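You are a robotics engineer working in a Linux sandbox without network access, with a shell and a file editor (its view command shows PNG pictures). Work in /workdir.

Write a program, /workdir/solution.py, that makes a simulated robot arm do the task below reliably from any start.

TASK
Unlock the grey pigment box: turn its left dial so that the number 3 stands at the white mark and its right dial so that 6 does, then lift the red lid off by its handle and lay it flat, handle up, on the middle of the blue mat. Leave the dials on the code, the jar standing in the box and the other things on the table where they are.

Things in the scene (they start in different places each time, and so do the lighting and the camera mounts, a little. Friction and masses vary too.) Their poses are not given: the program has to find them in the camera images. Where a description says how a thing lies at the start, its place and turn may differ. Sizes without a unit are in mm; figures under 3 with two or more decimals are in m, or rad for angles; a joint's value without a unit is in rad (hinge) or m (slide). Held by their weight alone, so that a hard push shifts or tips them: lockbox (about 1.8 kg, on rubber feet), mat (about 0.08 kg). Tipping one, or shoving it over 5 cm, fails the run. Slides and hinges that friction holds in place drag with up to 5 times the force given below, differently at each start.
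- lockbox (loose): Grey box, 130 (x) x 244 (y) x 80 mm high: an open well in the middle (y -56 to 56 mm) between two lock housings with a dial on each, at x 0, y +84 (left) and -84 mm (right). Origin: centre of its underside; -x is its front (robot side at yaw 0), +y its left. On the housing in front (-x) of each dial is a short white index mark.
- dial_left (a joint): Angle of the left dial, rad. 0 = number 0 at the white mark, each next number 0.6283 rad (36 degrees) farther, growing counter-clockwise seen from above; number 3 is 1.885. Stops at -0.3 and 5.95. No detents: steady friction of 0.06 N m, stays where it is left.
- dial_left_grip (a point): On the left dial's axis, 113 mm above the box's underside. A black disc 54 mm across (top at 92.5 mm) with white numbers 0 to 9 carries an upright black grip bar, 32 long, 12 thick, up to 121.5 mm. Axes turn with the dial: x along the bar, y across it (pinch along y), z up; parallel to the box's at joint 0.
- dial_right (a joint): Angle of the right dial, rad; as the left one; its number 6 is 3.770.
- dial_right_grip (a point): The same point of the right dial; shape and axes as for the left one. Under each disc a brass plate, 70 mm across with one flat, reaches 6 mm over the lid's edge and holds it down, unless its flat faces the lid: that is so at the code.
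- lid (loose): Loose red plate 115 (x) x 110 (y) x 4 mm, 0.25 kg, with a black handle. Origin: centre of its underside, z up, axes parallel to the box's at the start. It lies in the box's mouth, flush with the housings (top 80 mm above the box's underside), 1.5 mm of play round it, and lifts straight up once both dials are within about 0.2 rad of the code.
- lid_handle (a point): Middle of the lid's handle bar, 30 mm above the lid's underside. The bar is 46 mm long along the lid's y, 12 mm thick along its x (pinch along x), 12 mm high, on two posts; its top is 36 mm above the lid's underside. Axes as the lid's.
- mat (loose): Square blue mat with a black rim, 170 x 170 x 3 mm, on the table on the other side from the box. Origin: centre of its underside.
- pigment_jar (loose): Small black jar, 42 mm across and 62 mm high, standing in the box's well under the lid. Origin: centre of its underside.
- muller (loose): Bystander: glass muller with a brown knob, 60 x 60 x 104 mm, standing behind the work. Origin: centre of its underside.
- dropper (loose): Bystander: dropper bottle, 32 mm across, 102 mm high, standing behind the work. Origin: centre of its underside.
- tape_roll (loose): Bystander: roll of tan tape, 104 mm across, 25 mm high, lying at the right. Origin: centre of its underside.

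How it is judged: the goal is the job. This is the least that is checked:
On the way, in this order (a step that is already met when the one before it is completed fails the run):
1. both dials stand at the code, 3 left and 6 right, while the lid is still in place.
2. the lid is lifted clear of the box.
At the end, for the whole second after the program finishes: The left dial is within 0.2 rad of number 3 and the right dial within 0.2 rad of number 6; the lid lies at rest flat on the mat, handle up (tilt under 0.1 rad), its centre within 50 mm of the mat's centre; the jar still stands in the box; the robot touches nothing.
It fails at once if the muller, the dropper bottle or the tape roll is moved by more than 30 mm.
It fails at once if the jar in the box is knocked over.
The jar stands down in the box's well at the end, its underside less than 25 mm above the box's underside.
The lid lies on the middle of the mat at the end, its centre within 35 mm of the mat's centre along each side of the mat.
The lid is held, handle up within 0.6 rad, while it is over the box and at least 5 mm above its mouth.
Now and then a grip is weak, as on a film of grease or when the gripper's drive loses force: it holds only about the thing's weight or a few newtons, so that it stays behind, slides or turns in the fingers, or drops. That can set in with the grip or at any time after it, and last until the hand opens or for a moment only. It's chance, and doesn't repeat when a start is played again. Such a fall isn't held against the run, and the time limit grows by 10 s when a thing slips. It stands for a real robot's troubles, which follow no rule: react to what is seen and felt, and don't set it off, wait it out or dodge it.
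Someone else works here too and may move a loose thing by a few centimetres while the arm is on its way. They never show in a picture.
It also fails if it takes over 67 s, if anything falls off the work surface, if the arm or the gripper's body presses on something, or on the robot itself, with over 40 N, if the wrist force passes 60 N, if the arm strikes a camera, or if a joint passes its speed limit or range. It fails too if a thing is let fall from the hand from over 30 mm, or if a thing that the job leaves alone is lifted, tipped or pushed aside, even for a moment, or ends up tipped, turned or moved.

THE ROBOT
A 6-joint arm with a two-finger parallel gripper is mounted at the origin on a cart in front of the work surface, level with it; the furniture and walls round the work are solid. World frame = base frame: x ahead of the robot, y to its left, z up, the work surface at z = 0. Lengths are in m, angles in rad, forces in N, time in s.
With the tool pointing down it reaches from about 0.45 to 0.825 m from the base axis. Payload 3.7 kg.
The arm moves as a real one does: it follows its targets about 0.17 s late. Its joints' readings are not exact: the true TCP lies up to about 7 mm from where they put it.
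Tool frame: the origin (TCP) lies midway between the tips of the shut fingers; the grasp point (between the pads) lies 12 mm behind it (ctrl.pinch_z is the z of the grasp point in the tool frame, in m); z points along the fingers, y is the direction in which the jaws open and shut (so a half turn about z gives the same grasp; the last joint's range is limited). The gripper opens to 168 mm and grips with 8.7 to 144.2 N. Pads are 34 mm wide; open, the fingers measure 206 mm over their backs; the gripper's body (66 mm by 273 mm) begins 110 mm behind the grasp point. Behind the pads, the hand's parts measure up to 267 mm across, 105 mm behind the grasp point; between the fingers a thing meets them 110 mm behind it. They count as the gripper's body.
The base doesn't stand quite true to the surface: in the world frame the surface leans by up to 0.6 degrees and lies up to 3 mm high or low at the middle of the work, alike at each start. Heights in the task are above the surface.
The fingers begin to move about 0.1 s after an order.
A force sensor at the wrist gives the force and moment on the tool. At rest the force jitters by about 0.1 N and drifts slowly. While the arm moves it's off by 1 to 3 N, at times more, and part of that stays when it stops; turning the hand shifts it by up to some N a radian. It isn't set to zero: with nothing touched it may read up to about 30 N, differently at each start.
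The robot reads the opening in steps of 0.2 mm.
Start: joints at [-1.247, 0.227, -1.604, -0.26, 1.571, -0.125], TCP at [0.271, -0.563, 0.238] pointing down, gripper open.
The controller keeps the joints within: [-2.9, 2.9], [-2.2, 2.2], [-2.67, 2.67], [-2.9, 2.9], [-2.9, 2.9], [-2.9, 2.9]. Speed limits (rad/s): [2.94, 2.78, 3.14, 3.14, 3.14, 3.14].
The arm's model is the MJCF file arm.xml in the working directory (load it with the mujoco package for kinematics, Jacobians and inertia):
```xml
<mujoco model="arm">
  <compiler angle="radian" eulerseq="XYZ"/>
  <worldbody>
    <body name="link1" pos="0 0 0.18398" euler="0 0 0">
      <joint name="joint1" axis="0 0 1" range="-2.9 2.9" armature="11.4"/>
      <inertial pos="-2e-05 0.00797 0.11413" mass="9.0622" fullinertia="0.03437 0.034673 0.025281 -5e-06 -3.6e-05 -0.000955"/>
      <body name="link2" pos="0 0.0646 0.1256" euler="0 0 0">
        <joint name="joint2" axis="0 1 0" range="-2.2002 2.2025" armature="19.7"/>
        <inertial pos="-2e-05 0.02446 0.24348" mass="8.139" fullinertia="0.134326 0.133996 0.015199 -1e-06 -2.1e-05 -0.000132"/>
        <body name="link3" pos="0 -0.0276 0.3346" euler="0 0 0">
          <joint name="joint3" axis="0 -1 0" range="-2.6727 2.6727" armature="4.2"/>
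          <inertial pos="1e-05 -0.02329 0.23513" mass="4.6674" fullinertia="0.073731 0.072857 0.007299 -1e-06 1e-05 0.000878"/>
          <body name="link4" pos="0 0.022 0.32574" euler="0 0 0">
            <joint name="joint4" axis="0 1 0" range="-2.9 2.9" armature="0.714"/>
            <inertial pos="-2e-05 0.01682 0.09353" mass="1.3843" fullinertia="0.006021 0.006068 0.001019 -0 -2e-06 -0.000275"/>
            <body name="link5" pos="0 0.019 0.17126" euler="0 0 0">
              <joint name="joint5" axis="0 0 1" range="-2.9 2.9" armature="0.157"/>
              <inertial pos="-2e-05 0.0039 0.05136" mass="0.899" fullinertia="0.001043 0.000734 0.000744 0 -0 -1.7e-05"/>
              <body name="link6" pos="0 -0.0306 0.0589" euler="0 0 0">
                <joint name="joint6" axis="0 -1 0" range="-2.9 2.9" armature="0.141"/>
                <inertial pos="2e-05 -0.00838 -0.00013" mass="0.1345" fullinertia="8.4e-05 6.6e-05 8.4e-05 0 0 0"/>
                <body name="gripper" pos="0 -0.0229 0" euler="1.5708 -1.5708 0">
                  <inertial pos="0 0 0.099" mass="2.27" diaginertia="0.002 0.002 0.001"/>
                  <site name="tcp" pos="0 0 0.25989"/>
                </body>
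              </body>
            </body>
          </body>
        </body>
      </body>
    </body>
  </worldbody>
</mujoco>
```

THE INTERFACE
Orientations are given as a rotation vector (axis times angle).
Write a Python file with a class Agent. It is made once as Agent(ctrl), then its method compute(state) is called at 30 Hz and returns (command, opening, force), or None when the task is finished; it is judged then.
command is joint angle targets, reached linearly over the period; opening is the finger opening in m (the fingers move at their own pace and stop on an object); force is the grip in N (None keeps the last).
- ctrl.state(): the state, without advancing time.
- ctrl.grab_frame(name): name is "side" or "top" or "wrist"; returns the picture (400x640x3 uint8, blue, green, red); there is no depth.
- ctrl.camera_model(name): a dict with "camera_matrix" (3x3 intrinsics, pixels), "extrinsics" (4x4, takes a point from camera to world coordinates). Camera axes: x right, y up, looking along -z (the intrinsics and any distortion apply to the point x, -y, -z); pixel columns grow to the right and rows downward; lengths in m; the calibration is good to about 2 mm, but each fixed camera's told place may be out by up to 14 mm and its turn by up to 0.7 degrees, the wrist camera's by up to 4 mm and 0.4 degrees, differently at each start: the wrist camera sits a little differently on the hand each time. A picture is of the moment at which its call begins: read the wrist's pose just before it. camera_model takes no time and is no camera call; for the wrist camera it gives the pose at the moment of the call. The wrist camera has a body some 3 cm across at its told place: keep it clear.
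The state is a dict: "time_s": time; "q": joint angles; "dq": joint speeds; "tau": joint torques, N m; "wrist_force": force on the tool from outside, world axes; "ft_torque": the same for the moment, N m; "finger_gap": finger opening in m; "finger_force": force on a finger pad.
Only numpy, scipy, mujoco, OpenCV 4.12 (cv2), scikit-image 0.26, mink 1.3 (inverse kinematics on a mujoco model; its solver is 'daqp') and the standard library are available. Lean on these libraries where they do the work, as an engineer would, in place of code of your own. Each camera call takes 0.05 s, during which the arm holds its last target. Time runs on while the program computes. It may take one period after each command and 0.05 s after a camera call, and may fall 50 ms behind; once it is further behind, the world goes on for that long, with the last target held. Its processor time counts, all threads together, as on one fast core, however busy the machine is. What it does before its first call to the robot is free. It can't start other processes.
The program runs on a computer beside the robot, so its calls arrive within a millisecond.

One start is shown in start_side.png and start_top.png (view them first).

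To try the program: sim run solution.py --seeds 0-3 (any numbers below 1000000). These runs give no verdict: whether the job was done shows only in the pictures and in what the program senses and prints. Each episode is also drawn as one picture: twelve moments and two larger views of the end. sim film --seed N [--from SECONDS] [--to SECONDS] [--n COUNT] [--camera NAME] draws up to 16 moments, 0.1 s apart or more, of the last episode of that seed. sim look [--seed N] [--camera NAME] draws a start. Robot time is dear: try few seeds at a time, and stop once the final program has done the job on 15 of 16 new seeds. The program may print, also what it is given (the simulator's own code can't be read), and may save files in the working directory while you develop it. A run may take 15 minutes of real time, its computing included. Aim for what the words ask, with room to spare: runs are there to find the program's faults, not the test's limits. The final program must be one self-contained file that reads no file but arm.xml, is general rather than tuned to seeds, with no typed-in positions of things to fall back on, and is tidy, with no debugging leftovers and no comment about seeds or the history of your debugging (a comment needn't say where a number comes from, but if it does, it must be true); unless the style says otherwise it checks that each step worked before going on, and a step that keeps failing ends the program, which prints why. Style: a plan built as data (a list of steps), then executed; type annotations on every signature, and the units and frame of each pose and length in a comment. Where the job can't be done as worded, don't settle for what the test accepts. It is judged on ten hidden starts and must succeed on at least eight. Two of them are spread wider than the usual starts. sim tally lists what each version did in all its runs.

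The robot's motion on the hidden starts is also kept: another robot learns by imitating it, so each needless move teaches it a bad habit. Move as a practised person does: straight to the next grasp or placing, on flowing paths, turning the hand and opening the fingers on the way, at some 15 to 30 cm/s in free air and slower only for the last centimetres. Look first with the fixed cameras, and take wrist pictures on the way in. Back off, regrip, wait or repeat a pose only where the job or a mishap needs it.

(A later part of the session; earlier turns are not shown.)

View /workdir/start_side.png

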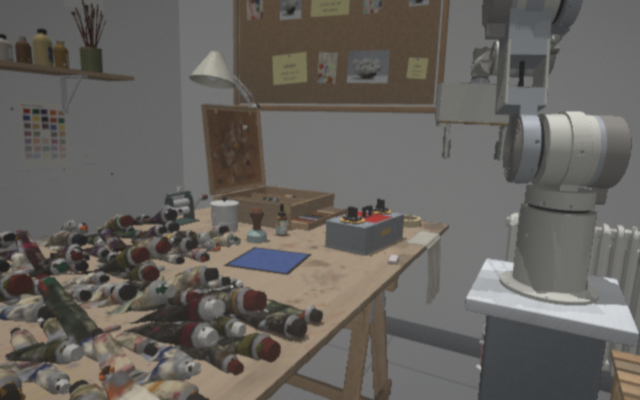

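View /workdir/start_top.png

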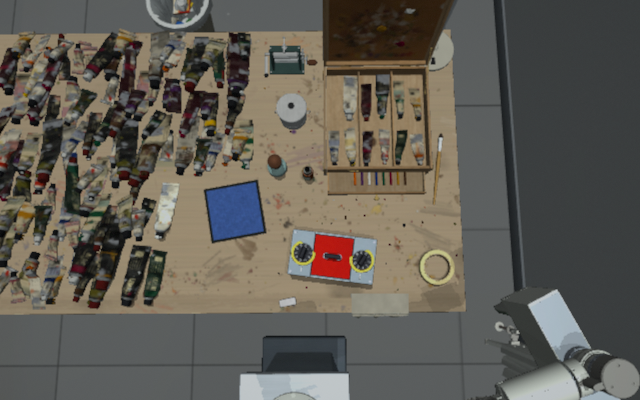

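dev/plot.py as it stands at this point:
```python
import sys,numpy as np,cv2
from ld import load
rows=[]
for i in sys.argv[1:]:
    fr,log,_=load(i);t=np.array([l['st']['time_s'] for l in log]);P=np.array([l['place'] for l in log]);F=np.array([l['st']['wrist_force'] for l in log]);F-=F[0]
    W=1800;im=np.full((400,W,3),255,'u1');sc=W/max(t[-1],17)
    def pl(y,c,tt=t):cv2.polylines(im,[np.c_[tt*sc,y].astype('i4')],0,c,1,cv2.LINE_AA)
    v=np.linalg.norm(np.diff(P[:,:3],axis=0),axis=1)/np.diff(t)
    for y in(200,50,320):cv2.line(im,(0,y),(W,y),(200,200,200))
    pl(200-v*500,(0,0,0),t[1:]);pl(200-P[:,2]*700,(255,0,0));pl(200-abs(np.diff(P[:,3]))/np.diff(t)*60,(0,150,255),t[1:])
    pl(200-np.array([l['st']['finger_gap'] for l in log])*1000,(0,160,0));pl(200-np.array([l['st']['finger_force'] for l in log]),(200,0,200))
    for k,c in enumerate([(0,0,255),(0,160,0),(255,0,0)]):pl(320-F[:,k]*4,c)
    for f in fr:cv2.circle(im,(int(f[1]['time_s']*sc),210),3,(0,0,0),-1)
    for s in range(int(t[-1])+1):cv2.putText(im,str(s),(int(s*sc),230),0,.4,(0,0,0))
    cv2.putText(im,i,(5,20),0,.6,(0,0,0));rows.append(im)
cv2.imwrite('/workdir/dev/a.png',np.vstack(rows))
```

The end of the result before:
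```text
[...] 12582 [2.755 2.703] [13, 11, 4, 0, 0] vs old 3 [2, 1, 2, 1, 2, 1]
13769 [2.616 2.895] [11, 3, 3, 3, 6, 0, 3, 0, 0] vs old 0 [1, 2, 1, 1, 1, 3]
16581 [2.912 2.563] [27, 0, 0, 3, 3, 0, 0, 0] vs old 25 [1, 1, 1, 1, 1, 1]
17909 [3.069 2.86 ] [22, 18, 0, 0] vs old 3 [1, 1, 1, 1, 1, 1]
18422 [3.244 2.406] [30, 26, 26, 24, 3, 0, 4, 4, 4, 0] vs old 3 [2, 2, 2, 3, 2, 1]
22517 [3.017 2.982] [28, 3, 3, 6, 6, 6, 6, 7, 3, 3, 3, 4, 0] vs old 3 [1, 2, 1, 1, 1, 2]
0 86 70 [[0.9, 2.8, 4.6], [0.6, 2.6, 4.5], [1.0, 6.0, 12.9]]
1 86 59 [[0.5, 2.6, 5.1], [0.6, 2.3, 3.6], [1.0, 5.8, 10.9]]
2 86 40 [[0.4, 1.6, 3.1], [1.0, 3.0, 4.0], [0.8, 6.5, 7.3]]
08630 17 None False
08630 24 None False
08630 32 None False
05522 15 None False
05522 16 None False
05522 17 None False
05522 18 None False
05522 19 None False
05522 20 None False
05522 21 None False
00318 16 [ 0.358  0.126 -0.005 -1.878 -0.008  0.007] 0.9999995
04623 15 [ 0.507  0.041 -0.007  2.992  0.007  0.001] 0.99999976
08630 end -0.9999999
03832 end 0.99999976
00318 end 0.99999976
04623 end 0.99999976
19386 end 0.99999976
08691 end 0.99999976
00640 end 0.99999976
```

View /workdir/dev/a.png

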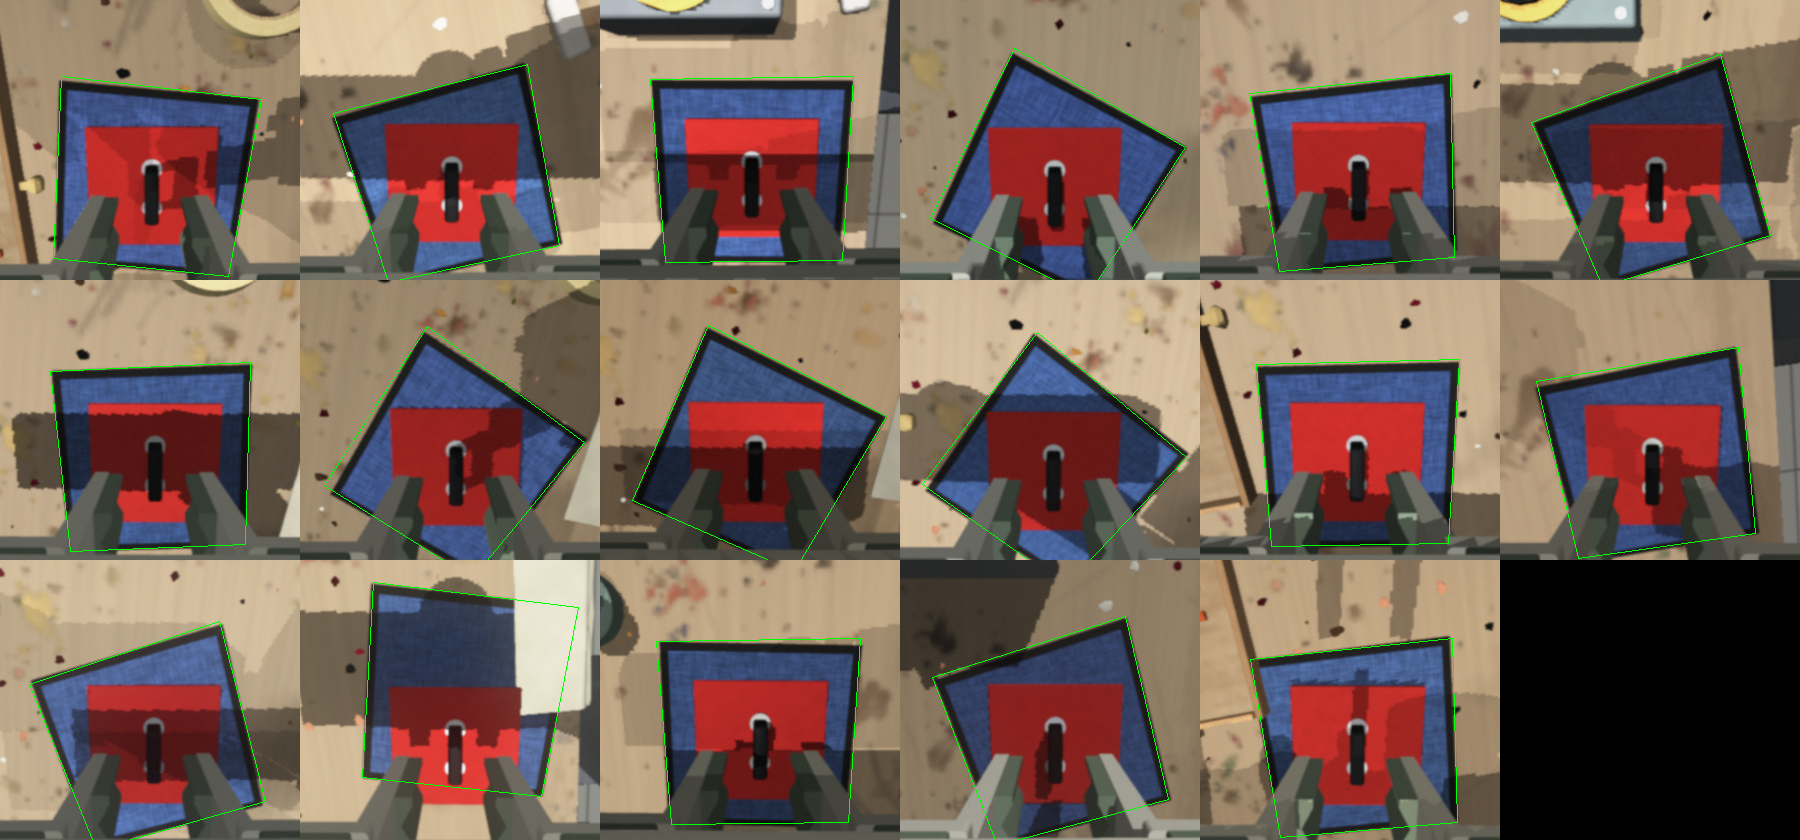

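```bash
cd /workdir; cat > dev/weak.py <<'E'

_B=Agent
class Agent(_B):
    n=0;t=None
    def compute(s,st):
        j=s.job
        if j.stage!=2: s.t=None
        elif s.t is None: s.t=st['time_s'];s.n+=1
        elif s.n==1 and .2<st['time_s']-s.t<.25: st=dict(st,finger_force=6.)
        elif s.n==2 and .1<st['time_s']-s.t<.14: j.held=j.held.copy();j.held[2,3]-=.006
        return super().compute(st)
E
cat solution.py dev/logger.py dev/weak.py > dev/try.py; sim run dev/try.py --seeds 108; python dev/plot.py 16581
```

View /workdir/dev/a.png

```text
seed 108: ran (15.83 s)
  peaks (forces smoothed over 0.04 s; joint_speed as a share of its limit): {'wrist_N': 18.51, 'joint_speed': 0.61}; upsets: ['mat was moved 27 mm at 1.5 s']
  printed:
    log 16581
    Done: the dials are on the code and the lid lies on the mat.
    end angles [ 0.015  -0.0024] lid-mat [-3.2475 -0.2911  1.9396] box [ 0.4801  0.1372 -0.0031 -0.0864] mat [ 0.4225 -0.1875]
seed 108 drawn, picture: /workdir/pics/film_50_108.png
1 run
```

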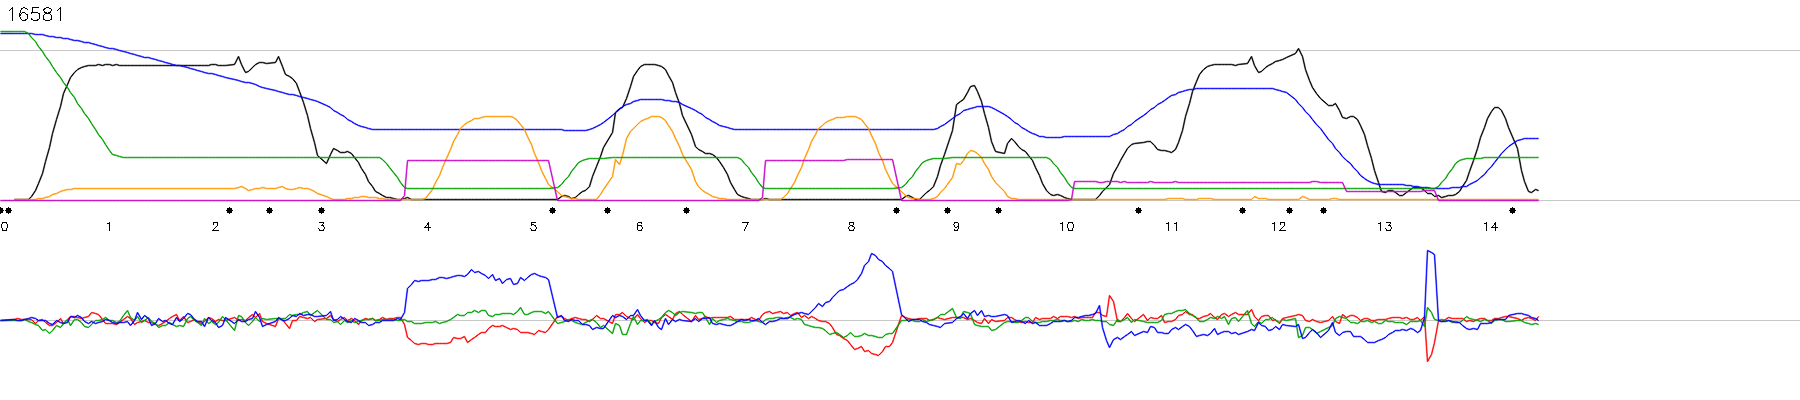

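```bash
cd /workdir; sed -i 's/s\.n\b/s.g/g; s/    n=0/    g=0/' dev/weak.py; cat solution.py dev/logger.py dev/weak.py > dev/try.py; sim run dev/try.py --seeds 108; python dev/plot.py 16581
```

View /workdir/dev/a.png

```text
seed 108: ran (20.78 s)
  peaks (forces smoothed over 0.04 s; joint_speed as a share of its limit): {'wrist_N': 18.51, 'joint_speed': 0.61}; upsets: ['mat was moved 27 mm at 1.5 s']
  printed:
    log 16581
    10.4 s, lift the lid: the grip has weakened.
    12.7 s, lift the lid: the lid slides in the fingers.
    Done: the dials are on the code and the lid lies on the mat.
    end angles [ 0.015  -0.0024] lid-mat [-3.2166 -0.3707  1.8576] box [ 0.4801  0.1372 -0.0031 -0.0864] mat [ 0.4225 -0.1845]
seed 108 drawn, picture: /workdir/pics/film_51_108.png
1 run
```

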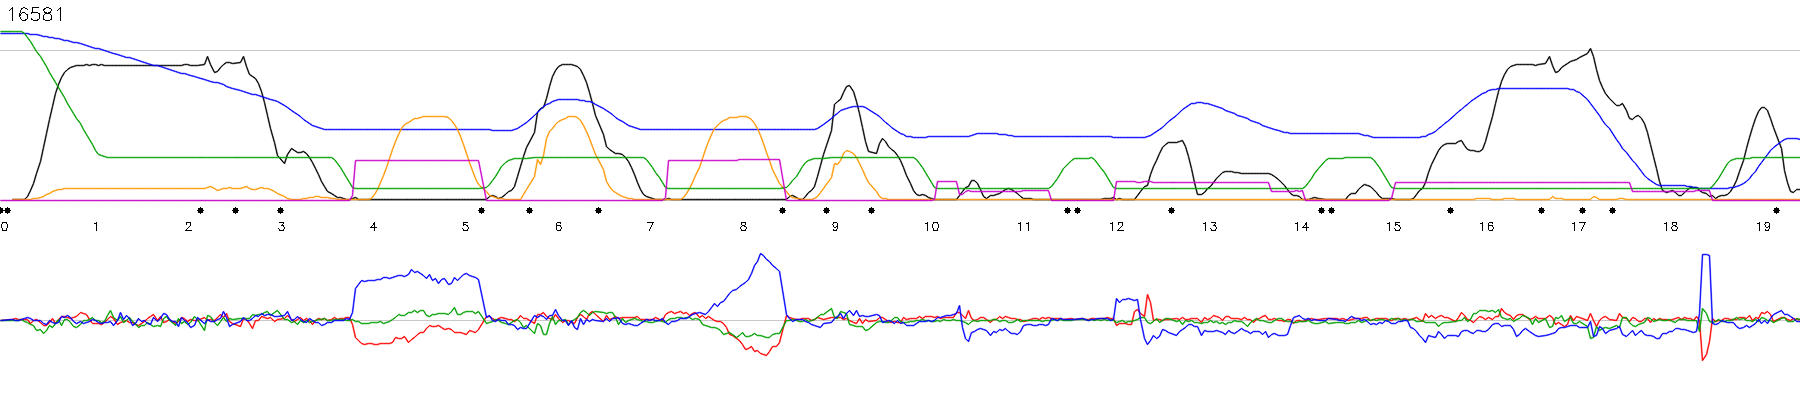

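```bash
cd /workdir; sim run solution.py --seeds 200-207 > dev/f1.txt; sim run solution.py --seeds 208-215 > dev/f2.txt; cat dev/f1.txt dev/f2.txt | grep -v "drawn\|printed" | sed 's/(forces smoothed.*limit)//'; python - <<'E'
import cv2,numpy as np,re
ps=re.findall(r'picture: (\S+)',open('dev/f1.txt').read()+open('dev/f2.txt').read());t=[]
for p in ps:
    im=cv2.imread(p)[675:];a=cv2.resize(im[:340,100:500],(300,255));b=cv2.resize(im[190:360,730:1050],(480,255),interpolation=cv2.INTER_CUBIC)
    cv2.putText(a,p[-7:-4],(5,20),0,.7,(0,255,255),2);t.append(np.hstack([a,b]))
for n,k in(('a',0),('b',8)):cv2.imwrite(f'dev/{n}.png',np.vstack([np.hstack(t[i:i+2]) for i in range(k,k+8,2)]))
E
```

View /workdir/dev/a.png

View /workdir/dev/b.png

```text
seed 200: ran (16.24 s, 0.11 s of it while the program computed)
  peaks : {'wrist_N': 19.94, 'joint_speed': 0.6}
    Done: the dials are on the code and the lid lies on the mat.
seed 201: ran (16.41 s, 0.12 s of it while the program computed)
  peaks : {'wrist_N': 17.29, 'joint_speed': 0.62}
    Done: the dials are on the code and the lid lies on the mat.
seed 202: ran (18.78 s, 0.12 s of it while the program computed)
  peaks : {'wrist_N': 20.49, 'joint_speed': 0.62}
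    11.1 s, lift the lid: the lid has slipped from the fingers.
    Done: the dials are on the code and the lid lies on the mat.
seed 203: ran (15.65 s, 0.12 s of it while the program computed)
  peaks : {'wrist_N': 20.99, 'joint_speed': 0.58}; upsets: ['mat was moved 23 mm at 2.0 s']
    Done: the dials are on the code and the lid lies on the mat.
seed 204: ran (15.87 s, 0.06 s of it while the program computed)
  peaks : {'wrist_N': 22.73, 'joint_speed': 0.57}
    Done: the dials are on the code and the lid lies on the mat.
seed 205: ran (17.27 s)
  peaks : {'wrist_N': 16.39, 'joint_speed': 0.61}; upsets: ['mat was moved 21 mm at 13.2 s']
    Done: the dials are on the code and the lid lies on the mat.
seed 206: ran (15.73 s, 0.07 s of it while the program computed)
  peaks : {'wrist_N': 20.54, 'joint_speed': 0.58}; upsets: ['mat was moved 22 mm at 11.9 s']
    Done: the dials are on the code and the lid lies on the mat.
seed 207: ran (16.37 s, 0.06 s of it while the program computed)
  peaks : {'wrist_N': 13.45, 'joint_speed': 0.6}; upsets: ['mat was moved 16 mm at 1.7 s']
    Done: the dials are on the code and the lid lies on the mat.
8 run
seed 208: ran (15.95 s, 0.05 s of it while the program computed)
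  peaks : {'wrist_N': 20.95, 'joint_speed': 0.52}
    Done: the dials are on the code and the lid lies on the mat.
seed 209: ran (16.98 s)
  peaks : {'wrist_N': 22.33, 'joint_speed': 0.56}
    9.8 s, lift the lid: the lid has slipped from the fingers.
    Done: the dials are on the code and the lid lies on the mat.
seed 210: ran (15.68 s)
  peaks : {'wrist_N': 18.0, 'joint_speed': 0.44}; upsets: ['mat was moved 23 mm at 11.6 s']
    Done: the dials are on the code and the lid lies on the mat.
seed 211: ran (15.07 s, 0.05 s of it while the program computed)
  peaks : {'wrist_N': 21.61, 'joint_speed': 0.57}; upsets: ['mat was moved 22 mm at 11.1 s']
    Done: the dials are on the code and the lid lies on the mat.
seed 212: ran (14.87 s, 0.27 s of it while the program computed)
  peaks : {'wrist_N': 19.82, 'joint_speed': 0.63}
    Done: the dials are on the code and the lid lies on the mat.
seed 213: ran (15.18 s, 0.05 s of it while the program computed)
  peaks : {'wrist_N': 22.37, 'joint_speed': 0.64}
    Done: the dials are on the code and the lid lies on the mat.
seed 214: ran (15.08 s, 0.08 s of it while the program computed)
  peaks : {'wrist_N': 19.79, 'joint_speed': 0.62}; upsets: ['mat was moved 24 mm at 1.6 s']
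    Done: the dials are on the code and the lid lies on the mat.
seed 215: ran (16.09 s, 0.06 s of it while the program computed)
  peaks : {'wrist_N': 19.21, 'joint_speed': 0.6}; upsets: ['mat was moved 25 mm at 1.6 s']
    Done: the dials are on the code and the lid lies on the mat.
8 run
```

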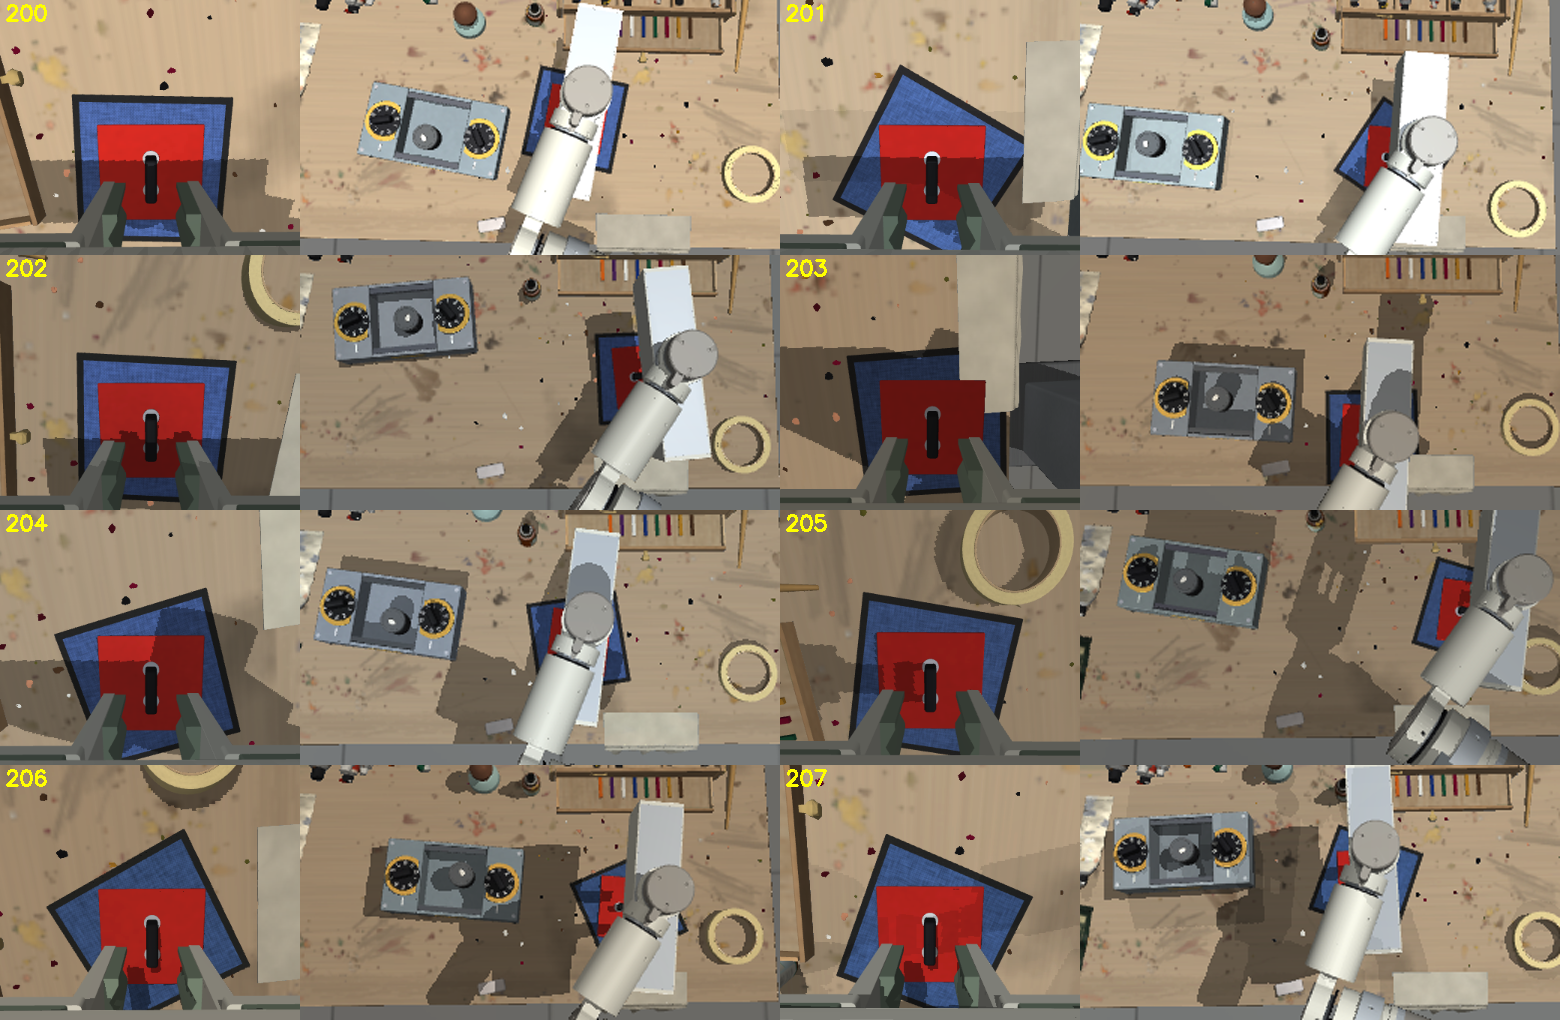

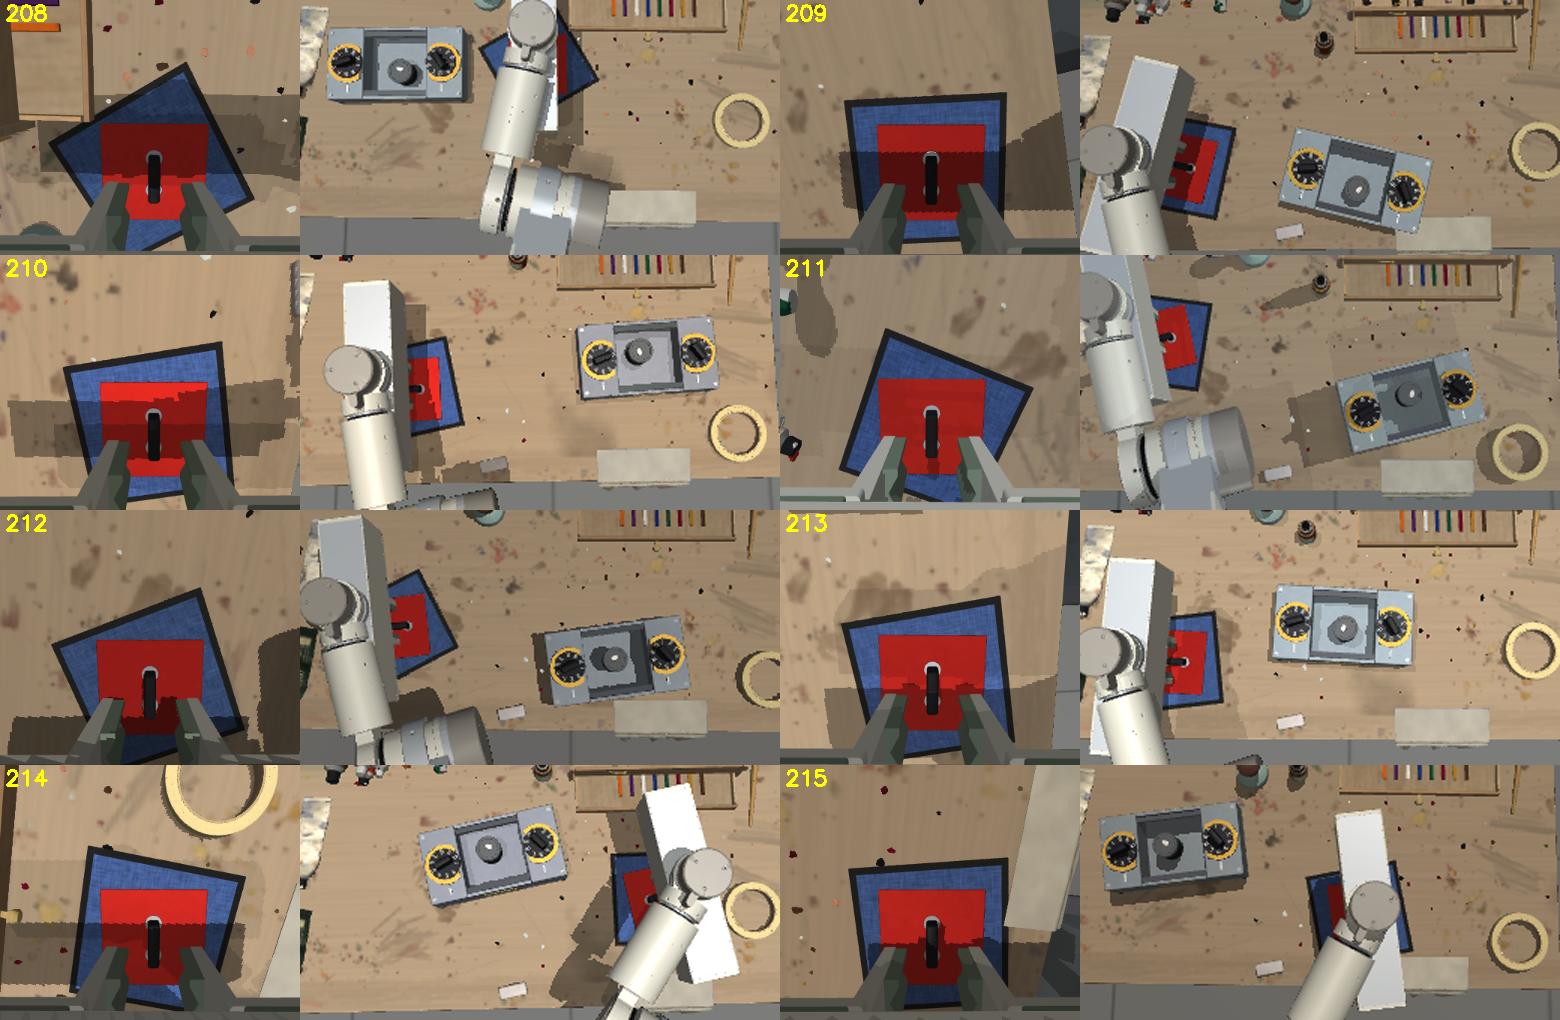

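```bash
cd /workdir; python - <<'E'
import ast,re
s=open('solution.py').read();t=ast.parse(s)
for n in ast.walk(t):
    if isinstance(n,ast.FunctionDef):
        if n.returns is None or any(a.annotation is None and a.arg!='self' for a in n.args.args):print('unannotated',n.name)
        if len(re.findall(r'\b'+n.name+r'\b',s))<2:print('unused',n.name)
print([w for w in set(re.findall(r'\b[A-Z][A-Z_]{2,}\b',s)) if len(re.findall(r'\b'+w+r'\b',s))<2]);print(len(s.splitlines()))
E
grep -n -i "debug\|seed\|print(\|open(" solution.py; sim tally | tail -25
```

```text
unused compute
['CHAIN_APPROX_NONE', 'SOLVEPNP_IPPE', 'INTER_LINEAR', 'RETR_EXTERNAL', 'CC_STAT_AREA', 'TM_CCORR']
1015
999:            print(f"{job.arm.time:.1f} s, {step.name}: {mishap}.")
1003:                print(f"Giving up: could not {step.name}: {mishap}.")
1005:    print("Done: the dials are on the code and the lid lies on the mat.")
versions 1-4: 12 runs
version 5, dev/try.py: 1 runs, on seeds 7; peak wrist force 18 N, highest fall 124 mm, largest shift of a thing to be left alone 0 mm
version 6, dev/try.py: 1 runs, on seeds 8; peak wrist force 16 N, highest fall 24 mm, largest shift of a thing to be left alone 0 mm
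version 7, dev/try.py: 1 runs, on seeds 9; peak wrist force 22 N, highest fall 36 mm, largest shift of a thing to be left alone 0 mm
version 8, dev/try.py: 1 runs, on seeds 10; peak wrist force 21 N, highest fall 113 mm, largest shift of a thing to be left alone 0 mm
version 9, dev/try.py: 8 runs, on seeds 20-27; peak wrist force 25 N, highest fall 0 mm, largest shift of a thing to be left alone 0 mm
version 10, dev/try.py: 2 runs, on seeds 30-31; peak wrist force 22 N, highest fall 28 mm, largest shift of a thing to be left alone 0 mm
version 11, dev/try.py: 6 runs, on seeds 40-45; peak wrist force 21 N, highest fall 0 mm, largest shift of a thing to be left alone 0 mm
version 12, solution.py: 16 runs, on seeds 100-115; peak wrist force 23 N, highest fall 0 mm, largest shift of a thing to be left alone 0 mm
version 13, dev/try.py: 1 runs, on seeds 108; peak wrist force 17 N, highest fall 0 mm, largest shift of a thing to be left alone 0 mm
version 14, dev/try.py: 1 runs, on seeds 108; peak wrist force 18 N, highest fall 0 mm, largest shift of a thing to be left alone 0 mm
version 15, dev/try.py: 1 runs, on seeds 108; peak wrist force 18 N, highest fall 0 mm, largest shift of a thing to be left alone 0 mm
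version 16, solution.py as it stands: 16 runs, on seeds 200-215; peak wrist force 23 N, highest fall 0 mm, largest shift of a thing to be left alone 0 mm
```

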